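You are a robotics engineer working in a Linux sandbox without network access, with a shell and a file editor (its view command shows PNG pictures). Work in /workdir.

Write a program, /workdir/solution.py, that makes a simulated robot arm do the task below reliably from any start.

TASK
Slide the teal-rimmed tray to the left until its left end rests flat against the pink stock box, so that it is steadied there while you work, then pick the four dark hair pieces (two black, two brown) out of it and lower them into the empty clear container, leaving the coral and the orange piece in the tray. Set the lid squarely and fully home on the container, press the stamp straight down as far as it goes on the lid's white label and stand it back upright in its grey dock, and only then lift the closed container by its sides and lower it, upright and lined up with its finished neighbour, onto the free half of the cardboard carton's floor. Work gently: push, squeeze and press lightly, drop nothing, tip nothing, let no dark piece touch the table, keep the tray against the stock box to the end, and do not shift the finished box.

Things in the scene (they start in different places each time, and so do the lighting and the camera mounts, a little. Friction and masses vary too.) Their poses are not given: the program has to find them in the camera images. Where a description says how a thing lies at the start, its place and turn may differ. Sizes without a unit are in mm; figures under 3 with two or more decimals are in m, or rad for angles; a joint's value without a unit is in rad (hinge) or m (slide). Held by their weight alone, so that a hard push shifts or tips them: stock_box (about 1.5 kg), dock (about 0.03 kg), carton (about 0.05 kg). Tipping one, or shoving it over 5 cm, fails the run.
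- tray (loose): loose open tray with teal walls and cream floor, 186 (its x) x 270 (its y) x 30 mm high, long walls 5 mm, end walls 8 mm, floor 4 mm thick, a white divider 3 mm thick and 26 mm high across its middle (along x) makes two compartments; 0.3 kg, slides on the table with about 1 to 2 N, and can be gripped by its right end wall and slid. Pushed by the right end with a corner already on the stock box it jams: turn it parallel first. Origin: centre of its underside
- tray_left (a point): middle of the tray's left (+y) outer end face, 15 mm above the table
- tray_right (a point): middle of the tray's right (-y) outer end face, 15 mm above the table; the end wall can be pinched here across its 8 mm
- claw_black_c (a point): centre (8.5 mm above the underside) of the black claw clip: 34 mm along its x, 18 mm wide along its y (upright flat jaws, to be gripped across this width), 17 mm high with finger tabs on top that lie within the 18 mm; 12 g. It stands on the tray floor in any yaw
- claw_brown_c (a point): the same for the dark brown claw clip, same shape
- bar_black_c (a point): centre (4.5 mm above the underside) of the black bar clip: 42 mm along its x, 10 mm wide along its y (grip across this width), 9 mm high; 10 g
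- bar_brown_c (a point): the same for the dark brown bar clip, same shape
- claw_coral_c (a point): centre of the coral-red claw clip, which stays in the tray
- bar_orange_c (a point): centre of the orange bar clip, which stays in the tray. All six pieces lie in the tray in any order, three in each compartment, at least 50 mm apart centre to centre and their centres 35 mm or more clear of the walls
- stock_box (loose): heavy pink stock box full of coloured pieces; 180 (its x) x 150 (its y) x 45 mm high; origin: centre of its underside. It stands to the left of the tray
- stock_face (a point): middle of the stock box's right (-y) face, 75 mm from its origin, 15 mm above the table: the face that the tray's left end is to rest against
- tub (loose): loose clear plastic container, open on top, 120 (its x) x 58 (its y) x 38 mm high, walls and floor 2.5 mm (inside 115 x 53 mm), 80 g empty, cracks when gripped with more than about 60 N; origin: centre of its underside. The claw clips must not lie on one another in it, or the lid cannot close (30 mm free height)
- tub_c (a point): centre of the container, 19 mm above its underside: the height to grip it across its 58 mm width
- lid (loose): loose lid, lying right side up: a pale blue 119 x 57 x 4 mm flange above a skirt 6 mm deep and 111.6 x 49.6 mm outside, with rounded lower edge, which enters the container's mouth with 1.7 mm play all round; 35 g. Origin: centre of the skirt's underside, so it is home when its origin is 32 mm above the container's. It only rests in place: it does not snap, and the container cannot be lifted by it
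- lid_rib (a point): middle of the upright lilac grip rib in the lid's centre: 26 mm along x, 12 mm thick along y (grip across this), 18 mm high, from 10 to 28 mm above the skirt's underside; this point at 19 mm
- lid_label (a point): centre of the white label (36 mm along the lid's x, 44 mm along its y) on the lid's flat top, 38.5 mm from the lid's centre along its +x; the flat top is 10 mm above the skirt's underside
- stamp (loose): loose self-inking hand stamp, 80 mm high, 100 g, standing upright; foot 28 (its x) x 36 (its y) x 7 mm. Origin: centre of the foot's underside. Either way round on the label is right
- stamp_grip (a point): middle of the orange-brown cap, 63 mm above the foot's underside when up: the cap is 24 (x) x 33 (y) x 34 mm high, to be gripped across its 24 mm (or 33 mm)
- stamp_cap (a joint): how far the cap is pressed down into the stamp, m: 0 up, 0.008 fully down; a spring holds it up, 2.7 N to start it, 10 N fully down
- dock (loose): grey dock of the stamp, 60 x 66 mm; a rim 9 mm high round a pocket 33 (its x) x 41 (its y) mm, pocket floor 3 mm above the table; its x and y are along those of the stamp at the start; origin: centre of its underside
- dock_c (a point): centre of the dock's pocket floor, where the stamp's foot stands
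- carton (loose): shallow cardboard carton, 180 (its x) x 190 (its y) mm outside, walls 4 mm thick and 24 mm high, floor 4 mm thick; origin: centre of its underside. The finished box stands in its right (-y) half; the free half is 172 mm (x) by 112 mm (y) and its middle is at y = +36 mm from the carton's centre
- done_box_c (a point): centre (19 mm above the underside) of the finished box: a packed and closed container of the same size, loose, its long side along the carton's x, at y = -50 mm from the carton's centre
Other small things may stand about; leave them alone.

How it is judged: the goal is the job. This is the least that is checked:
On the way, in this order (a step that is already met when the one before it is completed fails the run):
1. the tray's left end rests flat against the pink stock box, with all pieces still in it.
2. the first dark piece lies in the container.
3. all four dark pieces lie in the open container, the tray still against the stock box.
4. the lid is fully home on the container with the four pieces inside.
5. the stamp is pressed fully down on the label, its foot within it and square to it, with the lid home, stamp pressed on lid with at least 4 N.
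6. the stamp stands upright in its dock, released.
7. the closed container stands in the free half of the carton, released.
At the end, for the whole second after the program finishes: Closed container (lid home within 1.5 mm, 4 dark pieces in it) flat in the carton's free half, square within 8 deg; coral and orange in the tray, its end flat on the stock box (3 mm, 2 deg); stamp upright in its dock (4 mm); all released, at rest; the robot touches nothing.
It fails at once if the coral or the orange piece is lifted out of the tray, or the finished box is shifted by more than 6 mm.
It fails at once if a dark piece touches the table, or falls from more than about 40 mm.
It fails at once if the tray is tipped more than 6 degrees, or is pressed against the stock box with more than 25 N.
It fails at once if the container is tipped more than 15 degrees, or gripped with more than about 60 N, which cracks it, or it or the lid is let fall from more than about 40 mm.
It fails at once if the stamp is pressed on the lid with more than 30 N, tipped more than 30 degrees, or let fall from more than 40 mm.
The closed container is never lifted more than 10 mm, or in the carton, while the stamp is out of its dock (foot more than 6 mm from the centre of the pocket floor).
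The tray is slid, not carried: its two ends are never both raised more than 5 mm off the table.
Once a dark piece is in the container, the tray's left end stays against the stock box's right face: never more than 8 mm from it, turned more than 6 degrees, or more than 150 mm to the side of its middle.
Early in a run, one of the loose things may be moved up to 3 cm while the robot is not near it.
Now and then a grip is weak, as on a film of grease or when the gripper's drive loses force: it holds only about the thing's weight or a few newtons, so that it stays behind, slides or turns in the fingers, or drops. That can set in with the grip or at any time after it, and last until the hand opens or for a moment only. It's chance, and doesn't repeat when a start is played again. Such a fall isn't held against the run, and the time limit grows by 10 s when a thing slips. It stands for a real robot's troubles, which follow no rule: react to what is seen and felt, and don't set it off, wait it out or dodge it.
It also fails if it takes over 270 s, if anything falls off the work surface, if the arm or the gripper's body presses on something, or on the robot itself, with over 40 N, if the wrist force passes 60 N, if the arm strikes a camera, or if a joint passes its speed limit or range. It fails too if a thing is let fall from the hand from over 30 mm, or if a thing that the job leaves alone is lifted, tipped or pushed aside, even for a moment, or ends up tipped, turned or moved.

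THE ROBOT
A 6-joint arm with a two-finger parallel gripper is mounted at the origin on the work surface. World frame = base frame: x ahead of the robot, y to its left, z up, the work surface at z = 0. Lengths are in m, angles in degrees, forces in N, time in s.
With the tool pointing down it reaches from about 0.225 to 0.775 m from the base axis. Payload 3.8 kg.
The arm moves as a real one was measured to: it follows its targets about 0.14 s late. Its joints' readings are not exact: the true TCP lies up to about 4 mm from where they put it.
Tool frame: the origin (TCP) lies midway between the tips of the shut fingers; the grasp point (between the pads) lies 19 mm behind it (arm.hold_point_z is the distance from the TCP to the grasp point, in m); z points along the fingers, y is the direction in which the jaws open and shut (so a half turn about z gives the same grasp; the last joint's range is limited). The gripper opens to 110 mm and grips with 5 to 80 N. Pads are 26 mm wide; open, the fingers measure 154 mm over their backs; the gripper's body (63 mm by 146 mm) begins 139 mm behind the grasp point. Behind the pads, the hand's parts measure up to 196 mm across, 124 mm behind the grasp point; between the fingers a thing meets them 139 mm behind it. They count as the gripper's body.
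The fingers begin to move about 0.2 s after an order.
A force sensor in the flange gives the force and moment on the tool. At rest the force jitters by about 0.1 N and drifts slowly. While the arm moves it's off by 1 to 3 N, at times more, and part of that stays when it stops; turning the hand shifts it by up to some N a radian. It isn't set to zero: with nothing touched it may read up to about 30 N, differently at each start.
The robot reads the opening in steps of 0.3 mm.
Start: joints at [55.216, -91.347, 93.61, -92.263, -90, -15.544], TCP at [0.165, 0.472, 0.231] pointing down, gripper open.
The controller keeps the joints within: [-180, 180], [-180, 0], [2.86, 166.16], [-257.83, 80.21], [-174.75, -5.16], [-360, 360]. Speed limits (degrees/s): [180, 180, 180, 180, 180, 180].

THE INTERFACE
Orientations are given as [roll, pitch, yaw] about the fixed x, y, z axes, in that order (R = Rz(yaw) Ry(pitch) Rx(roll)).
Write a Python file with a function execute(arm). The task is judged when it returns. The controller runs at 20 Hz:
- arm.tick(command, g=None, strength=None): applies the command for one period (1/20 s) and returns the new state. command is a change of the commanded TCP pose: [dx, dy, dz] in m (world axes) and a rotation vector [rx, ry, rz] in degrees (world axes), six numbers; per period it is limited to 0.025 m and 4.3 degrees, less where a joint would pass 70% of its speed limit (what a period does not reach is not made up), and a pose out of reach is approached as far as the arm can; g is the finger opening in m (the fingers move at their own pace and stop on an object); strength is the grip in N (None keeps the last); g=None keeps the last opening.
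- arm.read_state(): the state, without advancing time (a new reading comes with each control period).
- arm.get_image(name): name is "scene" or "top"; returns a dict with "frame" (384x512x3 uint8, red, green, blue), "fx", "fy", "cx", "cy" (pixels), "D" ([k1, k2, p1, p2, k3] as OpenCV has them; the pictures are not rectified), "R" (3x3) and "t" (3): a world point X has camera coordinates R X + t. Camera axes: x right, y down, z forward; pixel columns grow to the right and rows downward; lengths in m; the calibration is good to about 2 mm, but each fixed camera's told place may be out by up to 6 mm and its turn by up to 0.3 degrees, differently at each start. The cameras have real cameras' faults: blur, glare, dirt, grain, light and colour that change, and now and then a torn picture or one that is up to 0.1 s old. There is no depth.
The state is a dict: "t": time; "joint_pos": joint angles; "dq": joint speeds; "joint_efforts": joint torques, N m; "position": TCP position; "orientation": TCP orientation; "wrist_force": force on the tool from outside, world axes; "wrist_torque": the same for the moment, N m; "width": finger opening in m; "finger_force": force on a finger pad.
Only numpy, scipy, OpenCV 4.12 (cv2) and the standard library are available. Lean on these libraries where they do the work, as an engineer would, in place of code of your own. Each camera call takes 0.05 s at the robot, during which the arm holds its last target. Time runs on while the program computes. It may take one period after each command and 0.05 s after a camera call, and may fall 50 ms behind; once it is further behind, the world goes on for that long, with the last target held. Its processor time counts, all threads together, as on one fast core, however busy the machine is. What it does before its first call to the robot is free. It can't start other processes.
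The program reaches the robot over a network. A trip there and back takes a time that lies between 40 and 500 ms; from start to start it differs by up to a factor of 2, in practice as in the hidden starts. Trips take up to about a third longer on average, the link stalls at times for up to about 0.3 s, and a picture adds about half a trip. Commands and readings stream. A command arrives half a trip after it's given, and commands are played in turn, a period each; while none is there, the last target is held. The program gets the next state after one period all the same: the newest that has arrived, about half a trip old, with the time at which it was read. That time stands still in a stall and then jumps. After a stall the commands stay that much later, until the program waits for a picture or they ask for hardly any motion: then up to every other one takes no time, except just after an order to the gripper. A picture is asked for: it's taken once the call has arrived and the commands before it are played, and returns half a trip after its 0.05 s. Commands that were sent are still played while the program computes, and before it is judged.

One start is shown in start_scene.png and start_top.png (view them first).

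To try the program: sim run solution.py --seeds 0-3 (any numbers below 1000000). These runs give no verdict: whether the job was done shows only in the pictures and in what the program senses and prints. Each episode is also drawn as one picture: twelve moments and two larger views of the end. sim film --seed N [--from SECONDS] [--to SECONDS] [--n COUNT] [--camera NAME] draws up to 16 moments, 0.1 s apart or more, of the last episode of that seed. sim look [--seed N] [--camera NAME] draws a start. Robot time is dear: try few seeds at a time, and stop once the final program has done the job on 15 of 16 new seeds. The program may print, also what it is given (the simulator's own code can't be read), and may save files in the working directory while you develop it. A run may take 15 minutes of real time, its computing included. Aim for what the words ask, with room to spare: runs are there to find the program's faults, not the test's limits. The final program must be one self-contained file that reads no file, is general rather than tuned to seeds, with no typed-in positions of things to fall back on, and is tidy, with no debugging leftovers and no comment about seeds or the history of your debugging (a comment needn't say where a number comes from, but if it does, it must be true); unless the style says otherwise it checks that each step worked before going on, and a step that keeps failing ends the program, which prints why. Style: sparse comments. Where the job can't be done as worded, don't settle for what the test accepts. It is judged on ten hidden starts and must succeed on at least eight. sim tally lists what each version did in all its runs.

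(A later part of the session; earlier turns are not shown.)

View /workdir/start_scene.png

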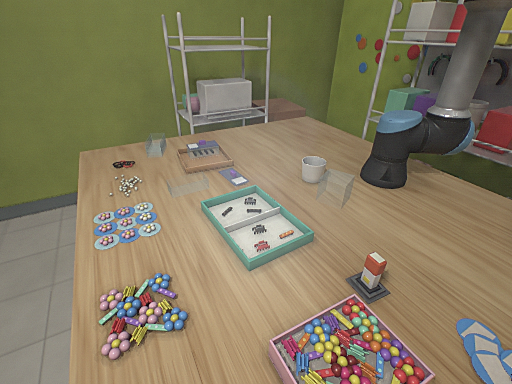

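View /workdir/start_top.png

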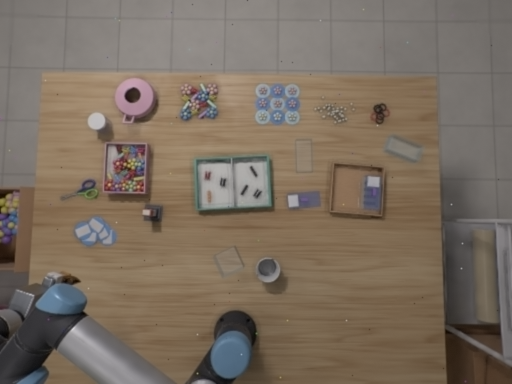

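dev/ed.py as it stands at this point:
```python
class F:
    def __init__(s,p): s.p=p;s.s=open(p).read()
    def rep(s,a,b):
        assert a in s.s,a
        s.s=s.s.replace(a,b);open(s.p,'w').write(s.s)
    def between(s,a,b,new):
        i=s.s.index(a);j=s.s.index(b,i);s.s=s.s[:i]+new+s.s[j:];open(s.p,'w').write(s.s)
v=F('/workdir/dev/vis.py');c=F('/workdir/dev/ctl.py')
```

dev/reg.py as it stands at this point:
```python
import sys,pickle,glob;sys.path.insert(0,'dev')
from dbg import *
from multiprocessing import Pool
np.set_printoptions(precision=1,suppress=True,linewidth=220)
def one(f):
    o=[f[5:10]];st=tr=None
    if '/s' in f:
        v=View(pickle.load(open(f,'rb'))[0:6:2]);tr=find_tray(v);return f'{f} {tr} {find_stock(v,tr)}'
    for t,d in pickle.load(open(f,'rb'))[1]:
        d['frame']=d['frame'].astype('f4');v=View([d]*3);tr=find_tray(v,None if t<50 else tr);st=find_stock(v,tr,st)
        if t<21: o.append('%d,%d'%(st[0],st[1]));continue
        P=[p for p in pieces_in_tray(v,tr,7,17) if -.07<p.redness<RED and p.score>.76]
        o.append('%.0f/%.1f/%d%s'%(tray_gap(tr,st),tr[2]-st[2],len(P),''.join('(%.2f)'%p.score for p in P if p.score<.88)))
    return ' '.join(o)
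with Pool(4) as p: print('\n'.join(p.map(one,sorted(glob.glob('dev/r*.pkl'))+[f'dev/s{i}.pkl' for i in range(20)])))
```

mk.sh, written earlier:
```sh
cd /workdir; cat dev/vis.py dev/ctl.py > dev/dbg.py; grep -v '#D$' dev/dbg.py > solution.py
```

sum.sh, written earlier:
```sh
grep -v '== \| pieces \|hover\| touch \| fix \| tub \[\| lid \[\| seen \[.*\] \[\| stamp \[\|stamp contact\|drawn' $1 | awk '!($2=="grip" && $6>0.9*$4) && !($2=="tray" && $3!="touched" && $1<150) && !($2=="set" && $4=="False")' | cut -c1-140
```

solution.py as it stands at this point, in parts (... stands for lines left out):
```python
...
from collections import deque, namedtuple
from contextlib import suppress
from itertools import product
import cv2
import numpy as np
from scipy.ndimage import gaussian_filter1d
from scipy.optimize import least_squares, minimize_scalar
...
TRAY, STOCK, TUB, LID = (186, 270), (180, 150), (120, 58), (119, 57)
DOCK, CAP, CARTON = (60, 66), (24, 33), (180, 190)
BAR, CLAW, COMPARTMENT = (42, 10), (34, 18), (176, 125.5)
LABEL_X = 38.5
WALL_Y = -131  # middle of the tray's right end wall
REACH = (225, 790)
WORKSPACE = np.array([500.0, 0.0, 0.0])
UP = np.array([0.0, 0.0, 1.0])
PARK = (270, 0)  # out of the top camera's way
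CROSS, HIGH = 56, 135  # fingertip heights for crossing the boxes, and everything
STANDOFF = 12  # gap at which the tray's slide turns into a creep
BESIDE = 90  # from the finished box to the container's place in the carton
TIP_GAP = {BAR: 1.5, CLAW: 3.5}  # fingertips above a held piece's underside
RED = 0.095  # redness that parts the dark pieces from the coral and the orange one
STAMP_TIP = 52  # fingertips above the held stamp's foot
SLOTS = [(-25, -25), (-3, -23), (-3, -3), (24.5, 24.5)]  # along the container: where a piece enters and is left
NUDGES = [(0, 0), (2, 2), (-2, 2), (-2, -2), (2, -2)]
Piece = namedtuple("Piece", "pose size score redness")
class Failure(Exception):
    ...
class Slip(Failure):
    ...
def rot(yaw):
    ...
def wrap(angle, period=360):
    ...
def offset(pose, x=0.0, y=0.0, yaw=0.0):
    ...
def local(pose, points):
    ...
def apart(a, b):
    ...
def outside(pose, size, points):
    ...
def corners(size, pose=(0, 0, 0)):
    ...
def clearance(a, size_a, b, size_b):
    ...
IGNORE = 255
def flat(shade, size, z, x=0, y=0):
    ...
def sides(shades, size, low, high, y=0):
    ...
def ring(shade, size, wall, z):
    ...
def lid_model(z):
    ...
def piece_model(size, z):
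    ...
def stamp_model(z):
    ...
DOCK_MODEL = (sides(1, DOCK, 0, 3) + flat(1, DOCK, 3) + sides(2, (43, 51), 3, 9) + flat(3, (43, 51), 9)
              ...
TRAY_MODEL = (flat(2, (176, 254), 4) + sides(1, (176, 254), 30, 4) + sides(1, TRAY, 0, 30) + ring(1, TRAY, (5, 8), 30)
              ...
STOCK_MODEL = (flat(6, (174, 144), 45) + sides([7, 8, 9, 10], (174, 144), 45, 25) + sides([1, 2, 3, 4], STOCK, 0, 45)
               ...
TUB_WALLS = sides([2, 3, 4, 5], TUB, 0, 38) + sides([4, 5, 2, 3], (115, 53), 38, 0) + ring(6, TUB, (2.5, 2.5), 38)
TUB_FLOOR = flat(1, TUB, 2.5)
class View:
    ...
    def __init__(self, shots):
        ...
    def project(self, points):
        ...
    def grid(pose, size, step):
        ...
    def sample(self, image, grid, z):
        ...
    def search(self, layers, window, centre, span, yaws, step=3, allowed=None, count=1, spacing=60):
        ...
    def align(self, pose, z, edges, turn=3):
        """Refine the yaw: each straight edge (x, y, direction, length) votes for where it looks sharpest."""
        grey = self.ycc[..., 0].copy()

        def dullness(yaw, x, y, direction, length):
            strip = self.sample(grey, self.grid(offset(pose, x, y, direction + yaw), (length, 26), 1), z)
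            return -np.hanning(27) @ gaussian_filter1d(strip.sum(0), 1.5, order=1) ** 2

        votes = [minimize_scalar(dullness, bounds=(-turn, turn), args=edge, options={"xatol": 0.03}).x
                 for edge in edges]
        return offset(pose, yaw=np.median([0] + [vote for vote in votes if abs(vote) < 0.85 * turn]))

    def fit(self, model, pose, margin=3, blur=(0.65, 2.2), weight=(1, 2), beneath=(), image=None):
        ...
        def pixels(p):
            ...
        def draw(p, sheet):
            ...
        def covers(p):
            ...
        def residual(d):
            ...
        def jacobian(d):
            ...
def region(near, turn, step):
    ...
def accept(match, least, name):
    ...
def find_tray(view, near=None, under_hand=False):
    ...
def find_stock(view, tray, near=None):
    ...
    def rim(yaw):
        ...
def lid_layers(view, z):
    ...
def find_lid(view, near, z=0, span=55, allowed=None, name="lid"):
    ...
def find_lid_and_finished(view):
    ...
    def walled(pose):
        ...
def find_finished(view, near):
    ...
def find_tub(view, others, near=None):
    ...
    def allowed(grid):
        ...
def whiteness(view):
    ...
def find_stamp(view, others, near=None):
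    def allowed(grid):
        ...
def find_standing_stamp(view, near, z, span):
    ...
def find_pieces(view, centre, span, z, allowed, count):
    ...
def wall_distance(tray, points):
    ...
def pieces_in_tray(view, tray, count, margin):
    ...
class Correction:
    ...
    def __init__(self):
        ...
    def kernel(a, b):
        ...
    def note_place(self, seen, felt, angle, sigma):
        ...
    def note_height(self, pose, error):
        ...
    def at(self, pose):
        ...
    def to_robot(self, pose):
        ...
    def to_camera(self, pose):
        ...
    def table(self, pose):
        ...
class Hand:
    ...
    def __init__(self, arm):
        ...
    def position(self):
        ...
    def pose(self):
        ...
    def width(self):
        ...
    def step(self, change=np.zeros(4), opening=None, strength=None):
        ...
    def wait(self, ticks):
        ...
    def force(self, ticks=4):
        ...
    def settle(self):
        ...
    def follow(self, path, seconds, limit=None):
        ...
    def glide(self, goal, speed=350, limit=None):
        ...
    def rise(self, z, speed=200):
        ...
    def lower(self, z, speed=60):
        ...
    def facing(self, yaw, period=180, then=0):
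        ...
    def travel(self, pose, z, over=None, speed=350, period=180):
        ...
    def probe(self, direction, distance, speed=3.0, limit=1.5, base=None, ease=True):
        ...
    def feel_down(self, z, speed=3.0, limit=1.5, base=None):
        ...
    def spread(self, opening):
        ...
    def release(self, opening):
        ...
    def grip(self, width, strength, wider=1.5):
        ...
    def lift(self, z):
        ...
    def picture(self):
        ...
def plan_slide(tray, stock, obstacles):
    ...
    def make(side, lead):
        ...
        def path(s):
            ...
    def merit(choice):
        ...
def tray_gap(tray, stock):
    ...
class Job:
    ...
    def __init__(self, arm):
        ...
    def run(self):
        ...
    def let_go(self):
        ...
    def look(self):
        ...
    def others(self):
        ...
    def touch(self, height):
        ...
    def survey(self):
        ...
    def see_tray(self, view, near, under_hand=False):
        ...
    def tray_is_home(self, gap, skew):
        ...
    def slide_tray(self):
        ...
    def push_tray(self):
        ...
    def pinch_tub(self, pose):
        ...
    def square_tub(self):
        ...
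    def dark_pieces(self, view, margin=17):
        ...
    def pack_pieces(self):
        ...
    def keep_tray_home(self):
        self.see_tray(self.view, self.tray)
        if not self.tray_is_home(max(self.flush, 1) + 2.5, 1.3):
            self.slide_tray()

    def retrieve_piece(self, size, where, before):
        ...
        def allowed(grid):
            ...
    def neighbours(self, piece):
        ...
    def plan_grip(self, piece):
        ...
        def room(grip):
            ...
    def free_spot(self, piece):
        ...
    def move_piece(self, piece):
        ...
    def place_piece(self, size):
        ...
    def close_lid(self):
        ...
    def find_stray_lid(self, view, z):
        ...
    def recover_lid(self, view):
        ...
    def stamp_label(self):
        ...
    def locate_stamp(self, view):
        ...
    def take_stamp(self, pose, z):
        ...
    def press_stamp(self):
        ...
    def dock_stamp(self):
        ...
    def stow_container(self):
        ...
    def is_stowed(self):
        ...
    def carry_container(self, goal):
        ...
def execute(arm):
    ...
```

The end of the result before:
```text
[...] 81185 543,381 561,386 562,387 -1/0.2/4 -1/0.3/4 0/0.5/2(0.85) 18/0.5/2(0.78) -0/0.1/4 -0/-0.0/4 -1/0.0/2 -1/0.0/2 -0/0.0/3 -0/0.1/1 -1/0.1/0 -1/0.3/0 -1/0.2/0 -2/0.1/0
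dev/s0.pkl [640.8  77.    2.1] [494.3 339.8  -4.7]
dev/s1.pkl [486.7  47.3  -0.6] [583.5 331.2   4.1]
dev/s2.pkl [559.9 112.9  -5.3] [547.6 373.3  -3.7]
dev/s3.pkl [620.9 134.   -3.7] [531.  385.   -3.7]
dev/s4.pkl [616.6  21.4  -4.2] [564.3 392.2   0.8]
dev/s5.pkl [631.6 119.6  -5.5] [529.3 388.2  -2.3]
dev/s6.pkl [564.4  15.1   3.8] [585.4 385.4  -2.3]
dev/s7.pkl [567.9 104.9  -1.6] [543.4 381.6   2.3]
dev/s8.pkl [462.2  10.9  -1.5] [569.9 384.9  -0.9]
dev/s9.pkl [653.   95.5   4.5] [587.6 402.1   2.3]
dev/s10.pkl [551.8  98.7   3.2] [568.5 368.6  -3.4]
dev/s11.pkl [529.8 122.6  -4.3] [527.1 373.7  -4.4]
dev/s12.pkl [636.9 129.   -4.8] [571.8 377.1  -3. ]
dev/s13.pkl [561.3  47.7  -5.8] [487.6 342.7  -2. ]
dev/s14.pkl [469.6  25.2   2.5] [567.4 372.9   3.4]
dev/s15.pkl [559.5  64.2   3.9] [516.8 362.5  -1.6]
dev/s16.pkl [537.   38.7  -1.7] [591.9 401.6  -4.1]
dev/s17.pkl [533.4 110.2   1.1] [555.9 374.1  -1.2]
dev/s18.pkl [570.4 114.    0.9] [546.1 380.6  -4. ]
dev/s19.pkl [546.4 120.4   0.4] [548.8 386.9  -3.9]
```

```bash
cd /workdir/dev; python3 - <<'E'
from ed import *
v.rep("        return offset(pose, yaw=np.median([0] + [vote for vote in votes if abs(vote) < 0.85 * turn]))","""        middle = np.median([0] + [vote for vote in votes if abs(vote) < 0.85 * turn])
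        agreed = [edge for edge, vote in zip(edges, votes) if abs(vote - middle) < 1.3]
        if not agreed:
            return pose
        return offset(pose, yaw=minimize_scalar(lambda yaw: sum(dullness(yaw, *edge) for edge in agreed),
                                                bounds=(middle - 1, middle + 1), options={"xatol": 0.03}).x)""")
c.rep("max(self.flush, 1) + 2.5, 1.3)","max(self.flush, 1) + 2.5, 1.5)")
E
cd ..; sh dev/mk.sh; OMP_NUM_THREADS=1 OPENBLAS_NUM_THREADS=1 python3 dev/reg.py | head -16 | cut -c1-150; sim run dev/dbg.py --seeds 16-19 > dev/log5; sh dev/sum.sh dev/log5; sed -n '/^class Correction/,$p' solution.py
```

```text
36418 527,373 533,355 533,353 -0/0.3/4 -1/0.3/2(0.77) 14/-1.7/3(0.80)(0.77) 1/-0.9/4 0/-0.5/4 2/-0.7/0 1/-0.9/0 2/-0.7/0 2/-0.9/0
36934 583,331 573,313 573,312 573,312 573,312 2/0.2/4 2/0.2/4 2/0.2/3 2/0.2/0 2/0.2/0 2/0.2/0 2/0.2/0
40635 587,402 574,421 574,422 1/-0.4/4 1/-0.3/4 1/-0.3/0 1/-0.4/0 0/-0.4/0 1/-0.4/0 1/-0.4/0 1/-0.4/0 1/-0.4/0 1/-0.3/0
43235 487,342 487,342 488,343 3/-0.2/4 3/-0.2/4 3/-0.2/2 4/-0.3/0 3/-0.3/0 3/-0.3/0 3/-0.2/0
43596 591,401 579,378 579,378 579,378 66/3.1/3(0.83)(0.77) 15/1.0/3(0.85)(0.81) 8/0.2/4 8/0.2/4 5/1.3/3(0.84)(0.78) -1/-0.1/4 -1/-0.0/4 -1/-0.1/0 -1/-
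46553 564,392 545,393 545,393 4/0.2/4 4/0.5/4(0.82) 3/0.1/4 4/-0.0/4 4/0.0/0 4/-0.0/0 4/0.0/0 4/-0.0/0
47389 531,384 523,401 523,401 -1/0.0/4 -1/0.1/4 -1/0.0/0 -1/-0.0/0 -1/-0.0/0 -2/-0.1/0
50883 529,388 529,388 530,389 1/0.3/4 1/0.3/4 1/0.3/0 1/-0.0/0 1/-0.0/0 1/-0.1/0
51879 585,385 585,385 586,385 585,385 1/0.3/4 1/0.3/4 1/0.3/4 1/0.3/0 1/0.2/0 1/0.3/0 1/0.3/0
58010 494,339 504,352 504,353 1/-0.7/4 1/-0.7/4 1/-0.7/4 1/-0.7/4 1/-0.8/0 1/-1.1/0 1/-0.8/0 1/-0.8/0 1/-0.7/0
60640 571,377 572,377 572,376 -1/-0.1/4 -1/-0.1/4 -1/-0.1/0 -1/-0.2/0 -1/-0.2/0 -1/-0.1/0
68737 547,373 547,373 547,373 4/-0.2/4 4/-0.1/4 4/-0.1/0 4/-0.2/0 4/-0.2/0 4/-0.1/0
68804 567,372 567,372 568,373 -2/0.2/4 -2/0.2/4 -2/0.1/3 -2/0.0/0 -2/0.2/0 -2/0.2/0 -2/0.1/0
70584 569,384 552,376 552,375 1/0.2/4 0/0.2/4 1/0.1/0 1/0.2/0 1/0.2/0 1/0.2/0
76790 568,368 568,368 568,368 568,368 0/0.3/4 0/0.3/4 0/0.3/0 0/0.3/0 0/0.3/0 0/0.3/0 0/0.3/0
81185 543,381 561,386 562,387 -1/0.4/4 -1/0.4/4 0/0.2/2(0.85) 18/-0.5/2(0.78) -1/0.3/4 -1/0.2/4 -1/0.2/2 -1/0.1/2 -0/0.1/3 -1/0.2/1 -1/0.3/0 -1/0.2/0 
seed 16: ran (179.0 s, 4.9 s of it while the program computed)
  peaks (forces smoothed over 0.04 s; joint_speed as a share of its limit): {'wrist_N': 15.95, 'joint_speed': 0.61}
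  printed:
    21.0 tray touched
    25.4 twist 0.05
    122.8 lid down 0 0 -0.06
    124.5 lid proud -0.25
    127.8 lid seen [-1.8  1.1] 0.9
    147.2 stamp press -9.97 [-2.8  0.9 16.8]
    154.8 dock 0 0 -0.3
    165.8 weight 1.97
    172.5 stowed 0.19
    177.1 final [ 0.5 90.9] -0.34 [ 0.1  0.1 -0. ]
    177.1 tray [513.  184.6  -1.5] [ 0.2 -0.3 -0.1] [517.1 393.4  -1.3] gap -1.1
    Done.
    177.1 id 32640
seed 17: ran (186.82 s, 5.37 s of it while the program computed)
  peaks (forces smoothed over 0.04 s; joint_speed as a share of its limit): {'wrist_N': 16.06, 'joint_speed': 0.55}
  printed:
    18.4 tray touched
    23.0 twist 0.06
    33.1 grip 58 6 57.62 1.45
    63.9 LOOSENED 8.04 9.38 3.02
    65.0 failure
    pack_pieces: the grip gave way on lifting
    128.5 lid down 0 0 -0.02
    130.2 lid proud -0.28
    133.8 lid seen [-1.6  2. ] -0.92
    153.3 stamp press -10.02 [-2.8  0.9 17.4]
    161.2 dock 0 0 -0.66
    172.8 weight 1.4
    180.3 stowed 0.25
    184.9 final [ 1.5 91.4] -0.63 [ 0.1 -0.4  0.9]
    184.9 tray [552.1 164.2  -1.1] [-0. -0. -0.] [556.  375.9  -0.9] gap 1.68
    Done.
    184.9 id 39766
seed 18: ran (176.17 s, 5.14 s of it while the program computed)
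  peaks (forces smoothed over 0.04 s; joint_speed as a share of its limit): {'wrist_N': 16.22, 'joint_speed': 0.58}
  printed:
    19.9 tray touched
    24.5 twist 0.23
    120.2 lid down 0 0 -0.32
    121.9 lid proud -0.32
    124.8 lid seen [-1.8  0. ] 0.69
    143.8 stamp press -9.6 [-3.4  1.5 17.2]
    151.3 dock 0 0 -0.48
    162.4 weight 2.0
    169.5 stowed 0.27
    173.9 final [ 0.6 91.8] -0.4 [-0.1  0.  -0. ]
    173.9 tray [532.8 173.8  -3.4] [-0.   0.5  0. ] [546.3 382.2  -3.7] gap -1.24
    Done.
    173.9 id 49101
seed 19: ran (174.34 s, 4.97 s of it while the program computed)
  peaks (forces smoothed over 0.04 s; joint_speed as a share of its limit): {'wrist_N': 15.4, 'joint_speed': 0.51}
  printed:
    18.1 tray touched
    22.5 twist 0.18
    118.2 lid down 0 0 -0.09
    119.8 lid proud -0.15
    123.1 lid seen [-1.3  1.9] 1.08
    142.0 stamp press -10.07 [-2.   1.  16.3]
    149.8 dock 0 0 -0.56
    160.9 weight 1.26
    168.2 stowed 0.18
    172.3 final [ 2.4 90.2] 0.32 [ 0.   0.1 -0.7]
    172.3 tray [536.5 180.6  -3.4] [-0.   0.1 -0. ] [549.  388.   -3.4] gap -2.21
    Done.
    172.3 id 61806
4 run
class Correction:
    """Smooth offset from camera to robot coordinates, learnt from contacts (a Gaussian process)."""

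    def __init__(self):
        self.notes = [(WORKSPACE[:2], np.zeros(3), 0.0, 1.0)]

    @staticmethod
    def kernel(a, b):
        a, b = a - WORKSPACE[:2], b - WORKSPACE[:2]
        return 25 + 0.003 ** 2 * a @ b.T + 0.1 * np.exp(-((a[:, None] - b) ** 2).sum(-1) / 250 ** 2)

    def note_place(self, seen, felt, angle, sigma):
        axis = rot(angle)[:, 0]
        self.notes.append((seen[:2], np.r_[axis, 0], axis @ (felt - seen)[:2], sigma))

    def note_height(self, pose, error):
        self.notes.append((pose[:2], UP, error, 0.15))

    def at(self, pose):
        """The offset at a place, and the uncertainty of its height."""
        places, axes, values, sigmas = (np.array(column) for column in zip(*self.notes))
        here = pose[None, :2]
        cross = self.kernel(places, here) * axes
        gain = np.linalg.solve(self.kernel(places, places) * (axes @ axes.T) + np.diag(sigmas ** 2), cross)
        return values @ gain, np.sqrt(self.kernel(here, here)[0, 0] - cross[:, 2] @ gain[:, 2])

    def to_robot(self, pose):
        return pose + np.r_[self.at(pose)[0][:2], 0]

    def to_camera(self, pose):
        return 2 * pose - self.to_robot(pose)

    def table(self, pose):
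        return self.at(pose)[0][2]


class Hand:
    """Moves the downward-pointing gripper; `target` is its commanded [x, y, z, yaw]."""

    def __init__(self, arm):
        self.arm, self.state = arm, arm.read_state()
        self.target = np.r_[self.position, wrap(self.state["orientation"][2] + 180) - 180]
        self.forces = deque([self.state["wrist_force"]], 12)
        self.stale = 0
        self.held, self.strength, self.loosened = None, 0, False

    @property
    def position(self):
        return 1000 * np.asarray(self.state["position"])

    @property
    def pose(self):
        return self.target[[0, 1, 3]]

    @property
    def width(self):
        return 1000 * self.state["width"]

    def step(self, change=np.zeros(4), opening=None, strength=None):
        before = self.state["t"]
        self.state = self.arm.tick([*(change[:3] / 1000), 0, 0, change[3]],
                                   None if opening is None else opening / 1000, strength)
        self.target = self.target + change
        self.stale = self.stale + 1 if self.state["t"] == before else 0
        if not self.stale:
            self.forces.append(self.state["wrist_force"])
        if self.held is not None:
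            self.loosened |= self.state["finger_force"] < 0.5 * self.strength or abs(self.width - self.held) > 0.8
            if self.width < self.held - 5.5:
                self.held = None
                raise Slip("it slipped out of the fingers")

    def wait(self, ticks):
        while ticks > 0:
            self.step()
            ticks -= not self.stale

    def force(self, ticks=4):
        self.wait(ticks)
        return np.mean(list(self.forces)[-ticks:], 0)

    def settle(self):
        """Wait for the arm to arrive, and make up what the controller left out."""
        for tick in range(40):
            error = np.r_[self.target[:3] - self.position, wrap(self.target[3] - self.state["orientation"][2])]
            if np.abs(error).max() < 0.35:
                return
            if tick % 15 == 14 and np.abs(self.state["dq"]).max() < 0.5:
                self.target = self.target - error
                self.glide(self.target + error)
            self.wait(1)

    def follow(self, path, seconds, limit=None):
        base = np.median(self.forces, 0)
        ticks = max(int(np.ceil(20 * seconds)), 1)
        for s in (1 - np.cos(np.linspace(0, np.pi, ticks + 1)[1:])) / 2:
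            self.step(path(s) - self.target)
            while limit and self.stale > 1:
                self.step()
            if limit and np.linalg.norm(self.forces[-1] - base) > limit:
                self.step(np.r_[self.position - self.target[:3], 0])
                raise Failure("the hand met something unexpected")

    def glide(self, goal, speed=350, limit=None):
        start, change = self.target, goal - self.target
        length, turn = np.linalg.norm(change[:3]), abs(change[3])
        seconds = max(1.57 * length / speed, np.sqrt(length / 280), 1.57 * turn / 82, np.sqrt(turn / 80))
        self.follow(lambda s: start + s * change, seconds, limit)

    def rise(self, z, speed=200):
        if z > self.target[2]:
            self.glide(np.r_[self.target[:2], z, self.target[3]], speed)

    def lower(self, z, speed=60):
        self.glide(np.r_[self.target[:2], z, self.target[3]], speed, limit=8 * (z < self.target[2]))
        self.settle()

    def facing(self, yaw, period=180, then=0):
        """The nearest equivalent yaw that leaves the wrist room for a further turn."""
        options = wrap(yaw, period) + period * np.arange(-4, 4)
        strain = np.maximum(np.abs(options + 180), np.abs(options + then + 180))
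        return options[np.argmin(np.abs(options - self.target[3]) + 1000 * (strain > 280))]

    def travel(self, pose, z, over=None, speed=350, period=180):
        """Go to a pose at height z, crossing no lower than `over`."""
        over = z if over is None else over
        self.rise(over)
        self.glide(np.r_[pose[:2], over, self.facing(pose[2], period)], speed)
        if z < over:
            self.glide(np.r_[pose[:2], z, self.target[3]], 200)
        self.settle()

    def probe(self, direction, distance, speed=3.0, limit=1.5, base=None, ease=True):
        """Creep until the force against the motion rises by `limit`; returns whether it did."""
        change = np.r_[direction * speed / 20, 0]
        ticks = int(np.ceil(20 * distance / speed))
        if base is None:
            self.forces.extend([self.force(2)] * 12)
        for tick in range(ticks + 5):
            self.step(change * (tick < ticks))
            while self.stale > 1:
                self.step()
            rest = np.median(list(self.forces)[:6], 0) if base is None else base
            if (rest - self.forces[-1]) @ direction > limit:
                self.step(np.r_[ease * direction * ((self.position - self.target[:3]) @ direction), 0])
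                return True
        return False

    def feel_down(self, z, speed=3.0, limit=1.5, base=None):
        return self.probe(-UP, self.target[2] - z, speed, limit, base)

    def spread(self, opening):
        self.held = None
        self.step(opening=opening)

    def release(self, opening):
        self.spread(opening)
        for _ in range(16):
            self.wait(1)
            if abs(self.width - opening) < 1:
                break

    def grip(self, width, strength, wider=1.5):
        """Close on a thing of the given width; a grip that does not build up force is taken again."""
        opening = self.width
        for _ in range(3):
            self.step(opening=0, strength=5)
            widths = deque([np.inf], 3)
            for tick in range(24):
                self.wait(1)
                widths.append(self.width)
                if np.ptp(widths) < 0.4 and (tick > 10 or self.width < opening - 1):
                    break
            self.step(opening=0, strength=strength)
            for _ in range(14):
                self.wait(1)
                if self.state["finger_force"] > 0.8 * strength:
                    break
            self.wait(2)
            if not max(width - 5, 0.5) < self.width < width + wider:
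                found = self.width
                self.release(opening)
                raise Failure(f"the fingers closed to {found:.1f} mm, not {width} mm")
            if self.state["finger_force"] > 0.6 * strength:
                self.held, self.strength, self.loosened = self.width, strength, False
                return
            self.release(opening)
        raise Failure("the grip stays weak")

    def lift(self, z):
        """Raise what is held, first by a little to see that the grip holds."""
        start = self.target[2]
        self.rise(start + 4)
        self.settle()
        if self.loosened:
            self.feel_down(start, 5)
            self.release(self.width + 8)
            raise Failure("the grip gave way on lifting")
        self.rise(z, 120)
        self.settle()

    def picture(self):
        view = View([self.arm.get_image("top") for _ in range(3)])
        self.step()
        return view


def plan_slide(tray, stock, obstacles):
    """A path s -> pose for the tray, ending parallel to the stock box and just short of it."""
    def make(side, lead):
        change = offset(stock, side, -(STOCK[1] + TRAY[1]) / 2 - STANDOFF) - tray

        def path(s):
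            early = np.sin(np.pi / 2 * min(s / (1 - lead / 2), 1)) if lead else s
            return tray + change * [early, s ** (1 + 4 * lead), early]
        return path

    def merit(choice):
        poses = [make(*choice)(s) for s in np.linspace(0.1, 1, 10)]
        room = sum(min(min(clearance(p, TRAY, *other) for p in poses), 25) for other in obstacles)
        room += min(min(clearance(p, TRAY, stock, STOCK) for p in poses), 5)
        return room - 0.05 * abs(choice[0]) - choice[1]

    return make(*max(product((0, 15, 30, 50, 70, -15, -30), (0, 0.5, 1)), key=merit))


def tray_gap(tray, stock):
    return -local(stock, offset(tray, 0, TRAY[1] / 2))[1] - STOCK[1] / 2


class Job:
    """Every stage starts from a clear view. Poses named `*_at` and `lid_spot` are in robot coordinates."""

    def __init__(self, arm):
        self.hand, self.fix = Hand(arm), Correction()
        self.view = self.hand.picture()
        self.tray = self.stock = self.tub = self.lid = self.finished = self.stamp = None
        self.tub_at = self.lid_at = self.dock_at = None
        self.lid_spot = self.stamp_at = self.lost = None
        self.pieces = []
        self.packed = self.blocked = self.doubts = 0
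        self.aim = 0  # sideways change of aim after a finger has missed the tray's wall
        self.flush = 0.0  # the gap as it looks when the tray touches the stock box
        self.twist = 0.0  # the gripped tray's yaw in the picture, less the hand's
        self.wary = self.jumbled = self.stamped = False

    def run(self):
        for stage, tries in ((self.survey, 3), (self.slide_tray, 4), (self.square_tub, 3), (self.pack_pieces, 6),
                             (self.close_lid, 4), (self.stamp_label, 4), (self.stow_container, 4)):
            for _ in range(tries):
                try:
                    stage()
                    break
                except Failure as why:
                    print(f"{stage.__name__}: {why}")
                    self.let_go()
                    self.look()
            else:
                print(f"Stopped: {stage.__name__} keeps failing.")
                return
< truncated lines 346-484 >
...or (p.score > 0.76 and p.redness > -0.07)]
        return [p for p in self.pieces if p.redness < RED]

    def pack_pieces(self):
        hand = self.hand
        self.keep_tray_home()
        if self.lost:
            self.retrieve_piece(*self.lost)
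            self.lost = None
        view = self.view
        while self.packed < 4:
            pieces = self.dark_pieces(view)
            if len(pieces) < 4 - self.packed and view is not self.view:
                pieces = self.dark_pieces(self.look())
            if len(pieces) < 4 - self.packed:
                pieces, self.wary = self.dark_pieces(self.view, margin=4), True
            if not pieces:
                raise Failure("cannot see the next dark piece")
            piece = min(pieces[:4 - self.packed], key=lambda p: p.size[1])
            self.move_piece(piece)
            view = hand.picture() if self.packed < 4 and apart(hand.pose, self.tub_at) < 40 else self.look()
        left = sum(p.score > 0.87 for p in self.dark_pieces(view))
        if left:
            self.packed, self.jumbled = 4 - left, True
            raise Failure("a dark piece is still in the tray")

    def keep_tray_home(self):
        self.see_tray(self.view, self.tray)
        if not self.tray_is_home(max(self.flush, 1) + 2.5, 1.5):
            self.slide_tray()

    def retrieve_piece(self, size, where, before):
        """Find a piece that fell from the fingers: it is what has become dark since the last look."""
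        view = self.view
        if sum(p.score > 0.87 for p in self.dark_pieces(view)) >= 4 - self.packed:
            return
        darker = cv2.blur(before.light - view.light, (3, 3))

        def allowed(grid):
            return (view.sample(darker, grid, 10) > 0.25) & (outside(self.tub, TUB, grid) > 0)

        found = [p for p in find_pieces(view, where, 140, 2, allowed, 2) if p.redness < RED]
        if found:
            self.move_piece(found[0]._replace(size=size))
            self.look()
        elif outside(self.tub, TUB, where) < 60:
            self.packed, self.jumbled = self.packed + 1, True
        else:
            raise Failure("cannot find the piece that fell")

    def neighbours(self, piece):
        return [p for p in self.pieces if apart(p.pose, piece.pose) > 10]

    def plan_grip(self, piece):
        """(grip pose, width, opening): across the middle, unless something is in the fingers' way."""
        length, width = piece.size
        grips = [(piece.pose, width, width + 12), (piece.pose, width, width + 8)]
        grips += [(offset(piece.pose, x), width, width + 8) for x in (6, -6, 12, -12, 17, -17)]
        grips += [(offset(piece.pose, 0, y, 90), length, length + 8) for y in (0, 6, -6, 11, -11)]
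        compartment = offset(self.tray, 0, np.copysign(64.25, local(self.tray, piece.pose)[1]))

        def room(grip):
            pose, _, opening = grip
            if outside(self.tray, TRAY, piece.pose) < 0:
                gaps = [-outside(compartment, COMPARTMENT, corners((26, opening + 31), pose)).max()]
            else:
                gaps = [clearance(pose, (26, opening + 40), *box) for box in ((self.tray, TRAY), (self.tub, TUB))]
            return min(2, *gaps, *(clearance(pose, (26, opening + 18), *p[:2]) + 3 for p in self.neighbours(piece)))

        return max(grips, key=room)

    def free_spot(self, piece):
        spots = View.grid(self.tray, TRAY, 4).reshape(-1, 2)
        room = np.min([wall_distance(self.tray, spots) - 6] + [outside(*p[:2], spots) for p in self.neighbours(piece)], 0)
        return spots[np.argmax(np.minimum(room, 34) - 0.02 * np.linalg.norm(spots - piece.pose[:2], axis=1))]

    def move_piece(self, piece):
        """Into the container or, if it can only be gripped awkwardly, to a free spot in the tray."""
        hand, fix = self.hand, self.fix
        grip, width, opening = self.plan_grip(piece)
        pose = fix.to_robot(offset(grip, *NUDGES[self.blocked % len(NUDGES)]))
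        hand.spread(opening)
        hand.travel(pose, 42, max(CROSS, hand.target[2]))
        if outside(self.tray, TRAY, piece.pose) > 0:
            hand.feel_down(fix.table(pose) - 2, 6)
            floor = hand.target[2]
        else:
            if self.wary or opening < width + 12:
                hand.lower(fix.table(pose) + 25)
                if hand.feel_down(fix.table(pose) + 8, 7, 2):
                    self.blocked += 1
                    raise Failure("something is in the fingers' way")
            if fix.at(pose)[1] > 0.4:
                self.touch(4)
            floor = fix.table(pose) + 4
        hand.lower(floor + TIP_GAP[piece.size])
        # A claw clip that has fallen on its side can look like a bar.
        hand.grip(width, 8, 9 if self.wary else 1.5)
        self.blocked = 0
        try:
            hand.lift(CROSS)
            if grip is piece.pose:
                self.place_piece(piece.size)
            else:
                hand.travel(pose + np.r_[self.free_spot(piece) - piece.pose[:2], 0], 30 if hand.loosened else 15, CROSS)
                self.let_go()
        except Slip:
            self.lost = piece.size, fix.to_camera(np.r_[hand.position[:2], self.tray[2]]), self.view
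            self.wary = True
            raise

    def place_piece(self, size):
        """Pieces lie across the container; the second bar nudges the first along to make room."""
        hand = self.hand
        rest = self.fix.table(self.tub_at) + 2.5 + TIP_GAP[size]
        slots = [SLOTS[self.packed]] + [(x, x) for x in (24.5, -24.5, 0)] * self.jumbled
        for entry, slot in slots:
            hand.travel(offset(self.tub_at, entry, 0, 90), CROSS, speed=300)
            hand.lower(rest + 24, 100)
            if not (hand.loosened or self.jumbled):
                hand.lower(rest + 8)
            landed = hand.feel_down(rest + 1.2, 7)
            if slot != entry and not self.jumbled:
                hand.rise(hand.target[2] + landed)
                hand.glide(np.r_[offset(self.tub_at, slot)[:2], hand.target[2:]], 30, limit=8)
                hand.settle()
            if not landed:
                hand.feel_down(rest - 1.2)
            if hand.target[2] - rest < (19 if size == BAR else 11):
                break
        hand.release(size[1] + 3.5)
        self.packed += 1
        hand.rise(CROSS, 100)

    def close_lid(self):
        hand, fix = self.hand, self.fix
        if self.lid_spot is None:
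            self.lid = find_lid(self.view, self.lid)
            self.lid_spot = fix.to_robot(self.lid)
        else:
            self.recover_lid(self.view)
        pose = fix.to_robot(self.lid)
        hand.spread(42)
        hand.travel(offset(pose, yaw=90), 45, HIGH)
        self.touch(10)
        hand.lower(fix.table(pose) + 13)
        hand.grip(26, 6)
        hand.release(36)
        hand.rise(fix.table(pose) + 42)
        hand.spread(26)
        turn = wrap(self.tub_at[2] - pose[2])
        hand.glide(np.r_[hand.target[:3], hand.facing(pose[2], then=turn)])
        hand.settle()
        hand.lower(fix.table(pose) + 11.5)
        hand.grip(12, 15)
        home = fix.table(self.tub_at) + 43.5
        hand.lift(home + 22)
        hand.travel(np.r_[self.tub_at[:2], hand.pose[2] + turn], home + 22, period=360)
        for x, y in NUDGES:
            hand.glide(np.r_[offset(self.tub_at, x, y)[:2], hand.target[2:]])
            if not hand.feel_down(home + 8, 8):
                hand.feel_down(home - 3, 4, 2)
            if hand.target[2] < home + 1.5 or hand.loosened or hand.target[2] > home + 7.5:
                break
            hand.rise(home + 8.5)
        else:
            hand.travel(self.lid_spot, home + 22)
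            raise Failure("the lid does not enter the container")
        self.lid_at = np.r_[hand.pose[:2], self.tub_at[2]]
        hand.release(24)
        hand.rise(hand.target[2] + 0.5)
        hand.feel_down(home - 5, 3, 2.5)
        proud = hand.target[2] - home + 1.5
        hand.rise(CROSS + 15)
        if abs(proud) > 1.1:
            raise Failure(f"the lid stands {proud:.1f} mm proud")
        self.lid = find_lid(self.look(), fix.to_camera(self.lid_at), 32)
        if apart(fix.to_robot(self.lid), self.lid_at) > 6 or abs(wrap(self.lid[2] - self.lid_at[2])) > 4:
            raise Failure("the lid is not square on the container")
        for angle in (0, 90):
            fix.note_place(self.lid, self.lid_at, angle, 0.7)

    def find_stray_lid(self, view, z):
        return find_lid(view, self.tub, z, 380, lambda grid: outside(self.finished, TUB, grid) > 15)

    def recover_lid(self, view):
        """Get the lid lying flat and clear of the container again."""
        hand, fix = self.hand, self.fix
        self.lid = self.find_stray_lid(view, 0)
        if clearance(self.lid, LID, self.tub, TUB) < 0 or outside(self.tub, TUB, self.lid) < 25:
            z = 35 if outside(self.tub, TUB, self.lid) < 5 else 18
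            pose = fix.to_robot(find_lid(view, self.lid, z))
            hand.spread(32)
            hand.travel(pose, z + 40, HIGH)
            hand.feel_down(10, 6)
            hand.rise(hand.target[2] + 2)
            hand.grip(12, 15)
            hand.lift(CROSS + 20)
            hand.travel(self.lid_spot, 40, CROSS + 20)
            self.let_go()
        elif apart(fix.to_robot(self.lid), self.lid_spot) < 15:
            return
        self.pinch_tub(self.tub_at)
        self.lid = self.find_stray_lid(self.look(), 0)

    def stamp_label(self):
        pose, z = self.locate_stamp(self.view)
        try:
            self.take_stamp(pose, z)
            if not self.stamped:
                self.press_stamp()
            self.dock_stamp()
        finally:
            self.stamp_at = np.r_[self.hand.position[:2], 0]
        self.stamp = find_stamp(self.look(), self.others(), self.stamp)
        if apart(find_standing_stamp(self.view, self.stamp, 3, 20), self.stamp) > 5:
            raise Failure("the stamp is not upright in its dock")

    def locate_stamp(self, view):
        """The stamp's pose for the robot, and the height of what it stands on."""
        fix = self.fix
        if self.stamp_at is None or apart(self.stamp_at, self.dock_at) < 15:
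            self.stamp = find_stamp(view, self.others(), self.stamp)
            self.dock_at = fix.to_robot(self.stamp)
            return self.dock_at, 3
        near = fix.to_camera(self.stamp_at)
        z = 42 if outside(self.lid, LID, near) < 0 else 4 if outside(self.tray, TRAY, near) < 0 else 0
        return fix.to_robot(find_standing_stamp(view, near, z, 20 if z == 42 else 60)), z

    def take_stamp(self, pose, z):
        """Pinching the cap the other way first centres it on the hand."""
        hand = self.hand
        z += self.fix.table(pose)
        hand.spread(52)
        hand.travel(pose, z + 88, HIGH)
        hand.lower(z + 56)
        hand.grip(33, 8)
        hand.release(46)
        hand.travel(offset(pose, yaw=90), z + 86)
        hand.lower(z + STAMP_TIP)
        hand.grip(24, 25)

    def press_stamp(self):
        hand = self.hand
        label = offset(self.lid_at, LABEL_X, 0, 90)
        top = self.fix.table(label) + 42 + STAMP_TIP
        if apart(hand.pose, label) > 1:
            hand.lift(top + 32)
            hand.travel(label, top + 32)
        for _ in range(3):
            base = hand.force()
            if hand.feel_down(top - 7, 14, 2, base):
                hand.glide(hand.target - np.r_[5 * UP, 0], 12)
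            self.stamped = hand.probe(-UP, hand.target[2] - top + 14, 2, 13.8, base, ease=False)
            for _ in range(10):
                hand.step(np.r_[0.05 * UP * ((hand.forces[-1] - base)[2] > 19), 0])
            if self.stamped and not hand.loosened:
                hand.rise(hand.target[2] + 9, 30)
                return
            for _ in range(45):
                if (hand.forces[-1] - base)[2] > 3.5:
                    hand.step(np.r_[0.25 * UP, 0])
            hand.release(40)
            hand.lower(top)
            hand.grip(24, 25)
            if self.stamped:
                return
        raise Failure("the stamp cannot be pressed fully down")

    def dock_stamp(self):
        hand = self.hand
        over = self.fix.table(self.lid_at) + 74 + STAMP_TIP
        rest = self.fix.table(self.dock_at) + 3 + STAMP_TIP
        hand.lift(over)
        hand.travel(offset(self.dock_at, yaw=90), rest + 34, over)
        for x, y in NUDGES:
            hand.glide(np.r_[offset(self.dock_at, x, y)[:2], hand.target[2:]])
            hand.feel_down(rest - 12, 14, 2.2, hand.force(3))
            if hand.loosened or not 2.5 < hand.target[2] - rest < 8:
                break
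            hand.rise(rest + 10)
        else:
            hand.glide(np.r_[self.dock_at[:2], hand.target[2:]])
            hand.feel_down(rest - 12, 14, 2.2, hand.force(3))
        seated = hand.target[2] - rest < 2.5
        hand.rise(hand.target[2] + 0.5)
        hand.release(44)
        if not seated:
            raise Failure("the stamp came to rest too high to be sure that it is in the pocket")

    def stow_container(self):
        view, fix = self.view, self.fix
        self.finished = find_finished(view, self.finished)
        self.lid = self.find_stray_lid(view, 32)
        if not self.is_stowed():
            goal = fix.to_robot(offset(self.finished, 0, BESIDE))
            self.carry_container(goal)
            self.lid = find_lid(self.look(), fix.to_camera(goal), 36, 30)
            if not self.is_stowed():
                raise Failure("the container is not lined up in the carton")
        self.keep_tray_home()

    def is_stowed(self):
        x, y = local(self.finished, self.lid)
        return abs(x) < 10 and abs(y - BESIDE) < 12 and abs(wrap(self.lid[2] - self.finished[2], 180)) < 4

    def carry_container(self, goal):
        hand, fix = self.hand, self.fix
        pose = fix.to_robot(self.lid)
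        beyond = outside(offset(self.finished, 0, 50), CARTON, corners(TUB, self.lid))
        floor = 0 if beyond.min() > 0 else 4 if beyond.max() < -12 else 16
        hand.spread(70)
        hand.travel(pose, 66 + floor, HIGH)
        hand.lower(fix.table(pose) + floor + 9)
        empty = hand.force(6)
        hand.grip(58, 18)
        # After going up and a little down again, only a container that hangs free still pulls on the hand.
        hand.lift(hand.target[2] + 9)
        hand.lower(hand.target[2] - 4, 15)
        weight = (empty - hand.force(6))[2]
        if hand.loosened or (weight < 0.5 and self.doubts < 2):
            self.doubts += 1
            hand.feel_down(hand.target[2] - 5, 4)
            hand.release(68)
            raise Failure("the container did not rise with the hand")
        hand.travel(goal, 54, speed=250)
        rest = fix.table(goal) + 13
        if not hand.loosened:
            hand.lower(rest + 26)
        if not hand.feel_down(rest + 3.5, 8, 2.5):
            hand.feel_down(rest - 8, 3, 2.5)
        hand.release(66)
        hand.rise(72, 100)


def execute(arm):
    Job(arm).run()
```

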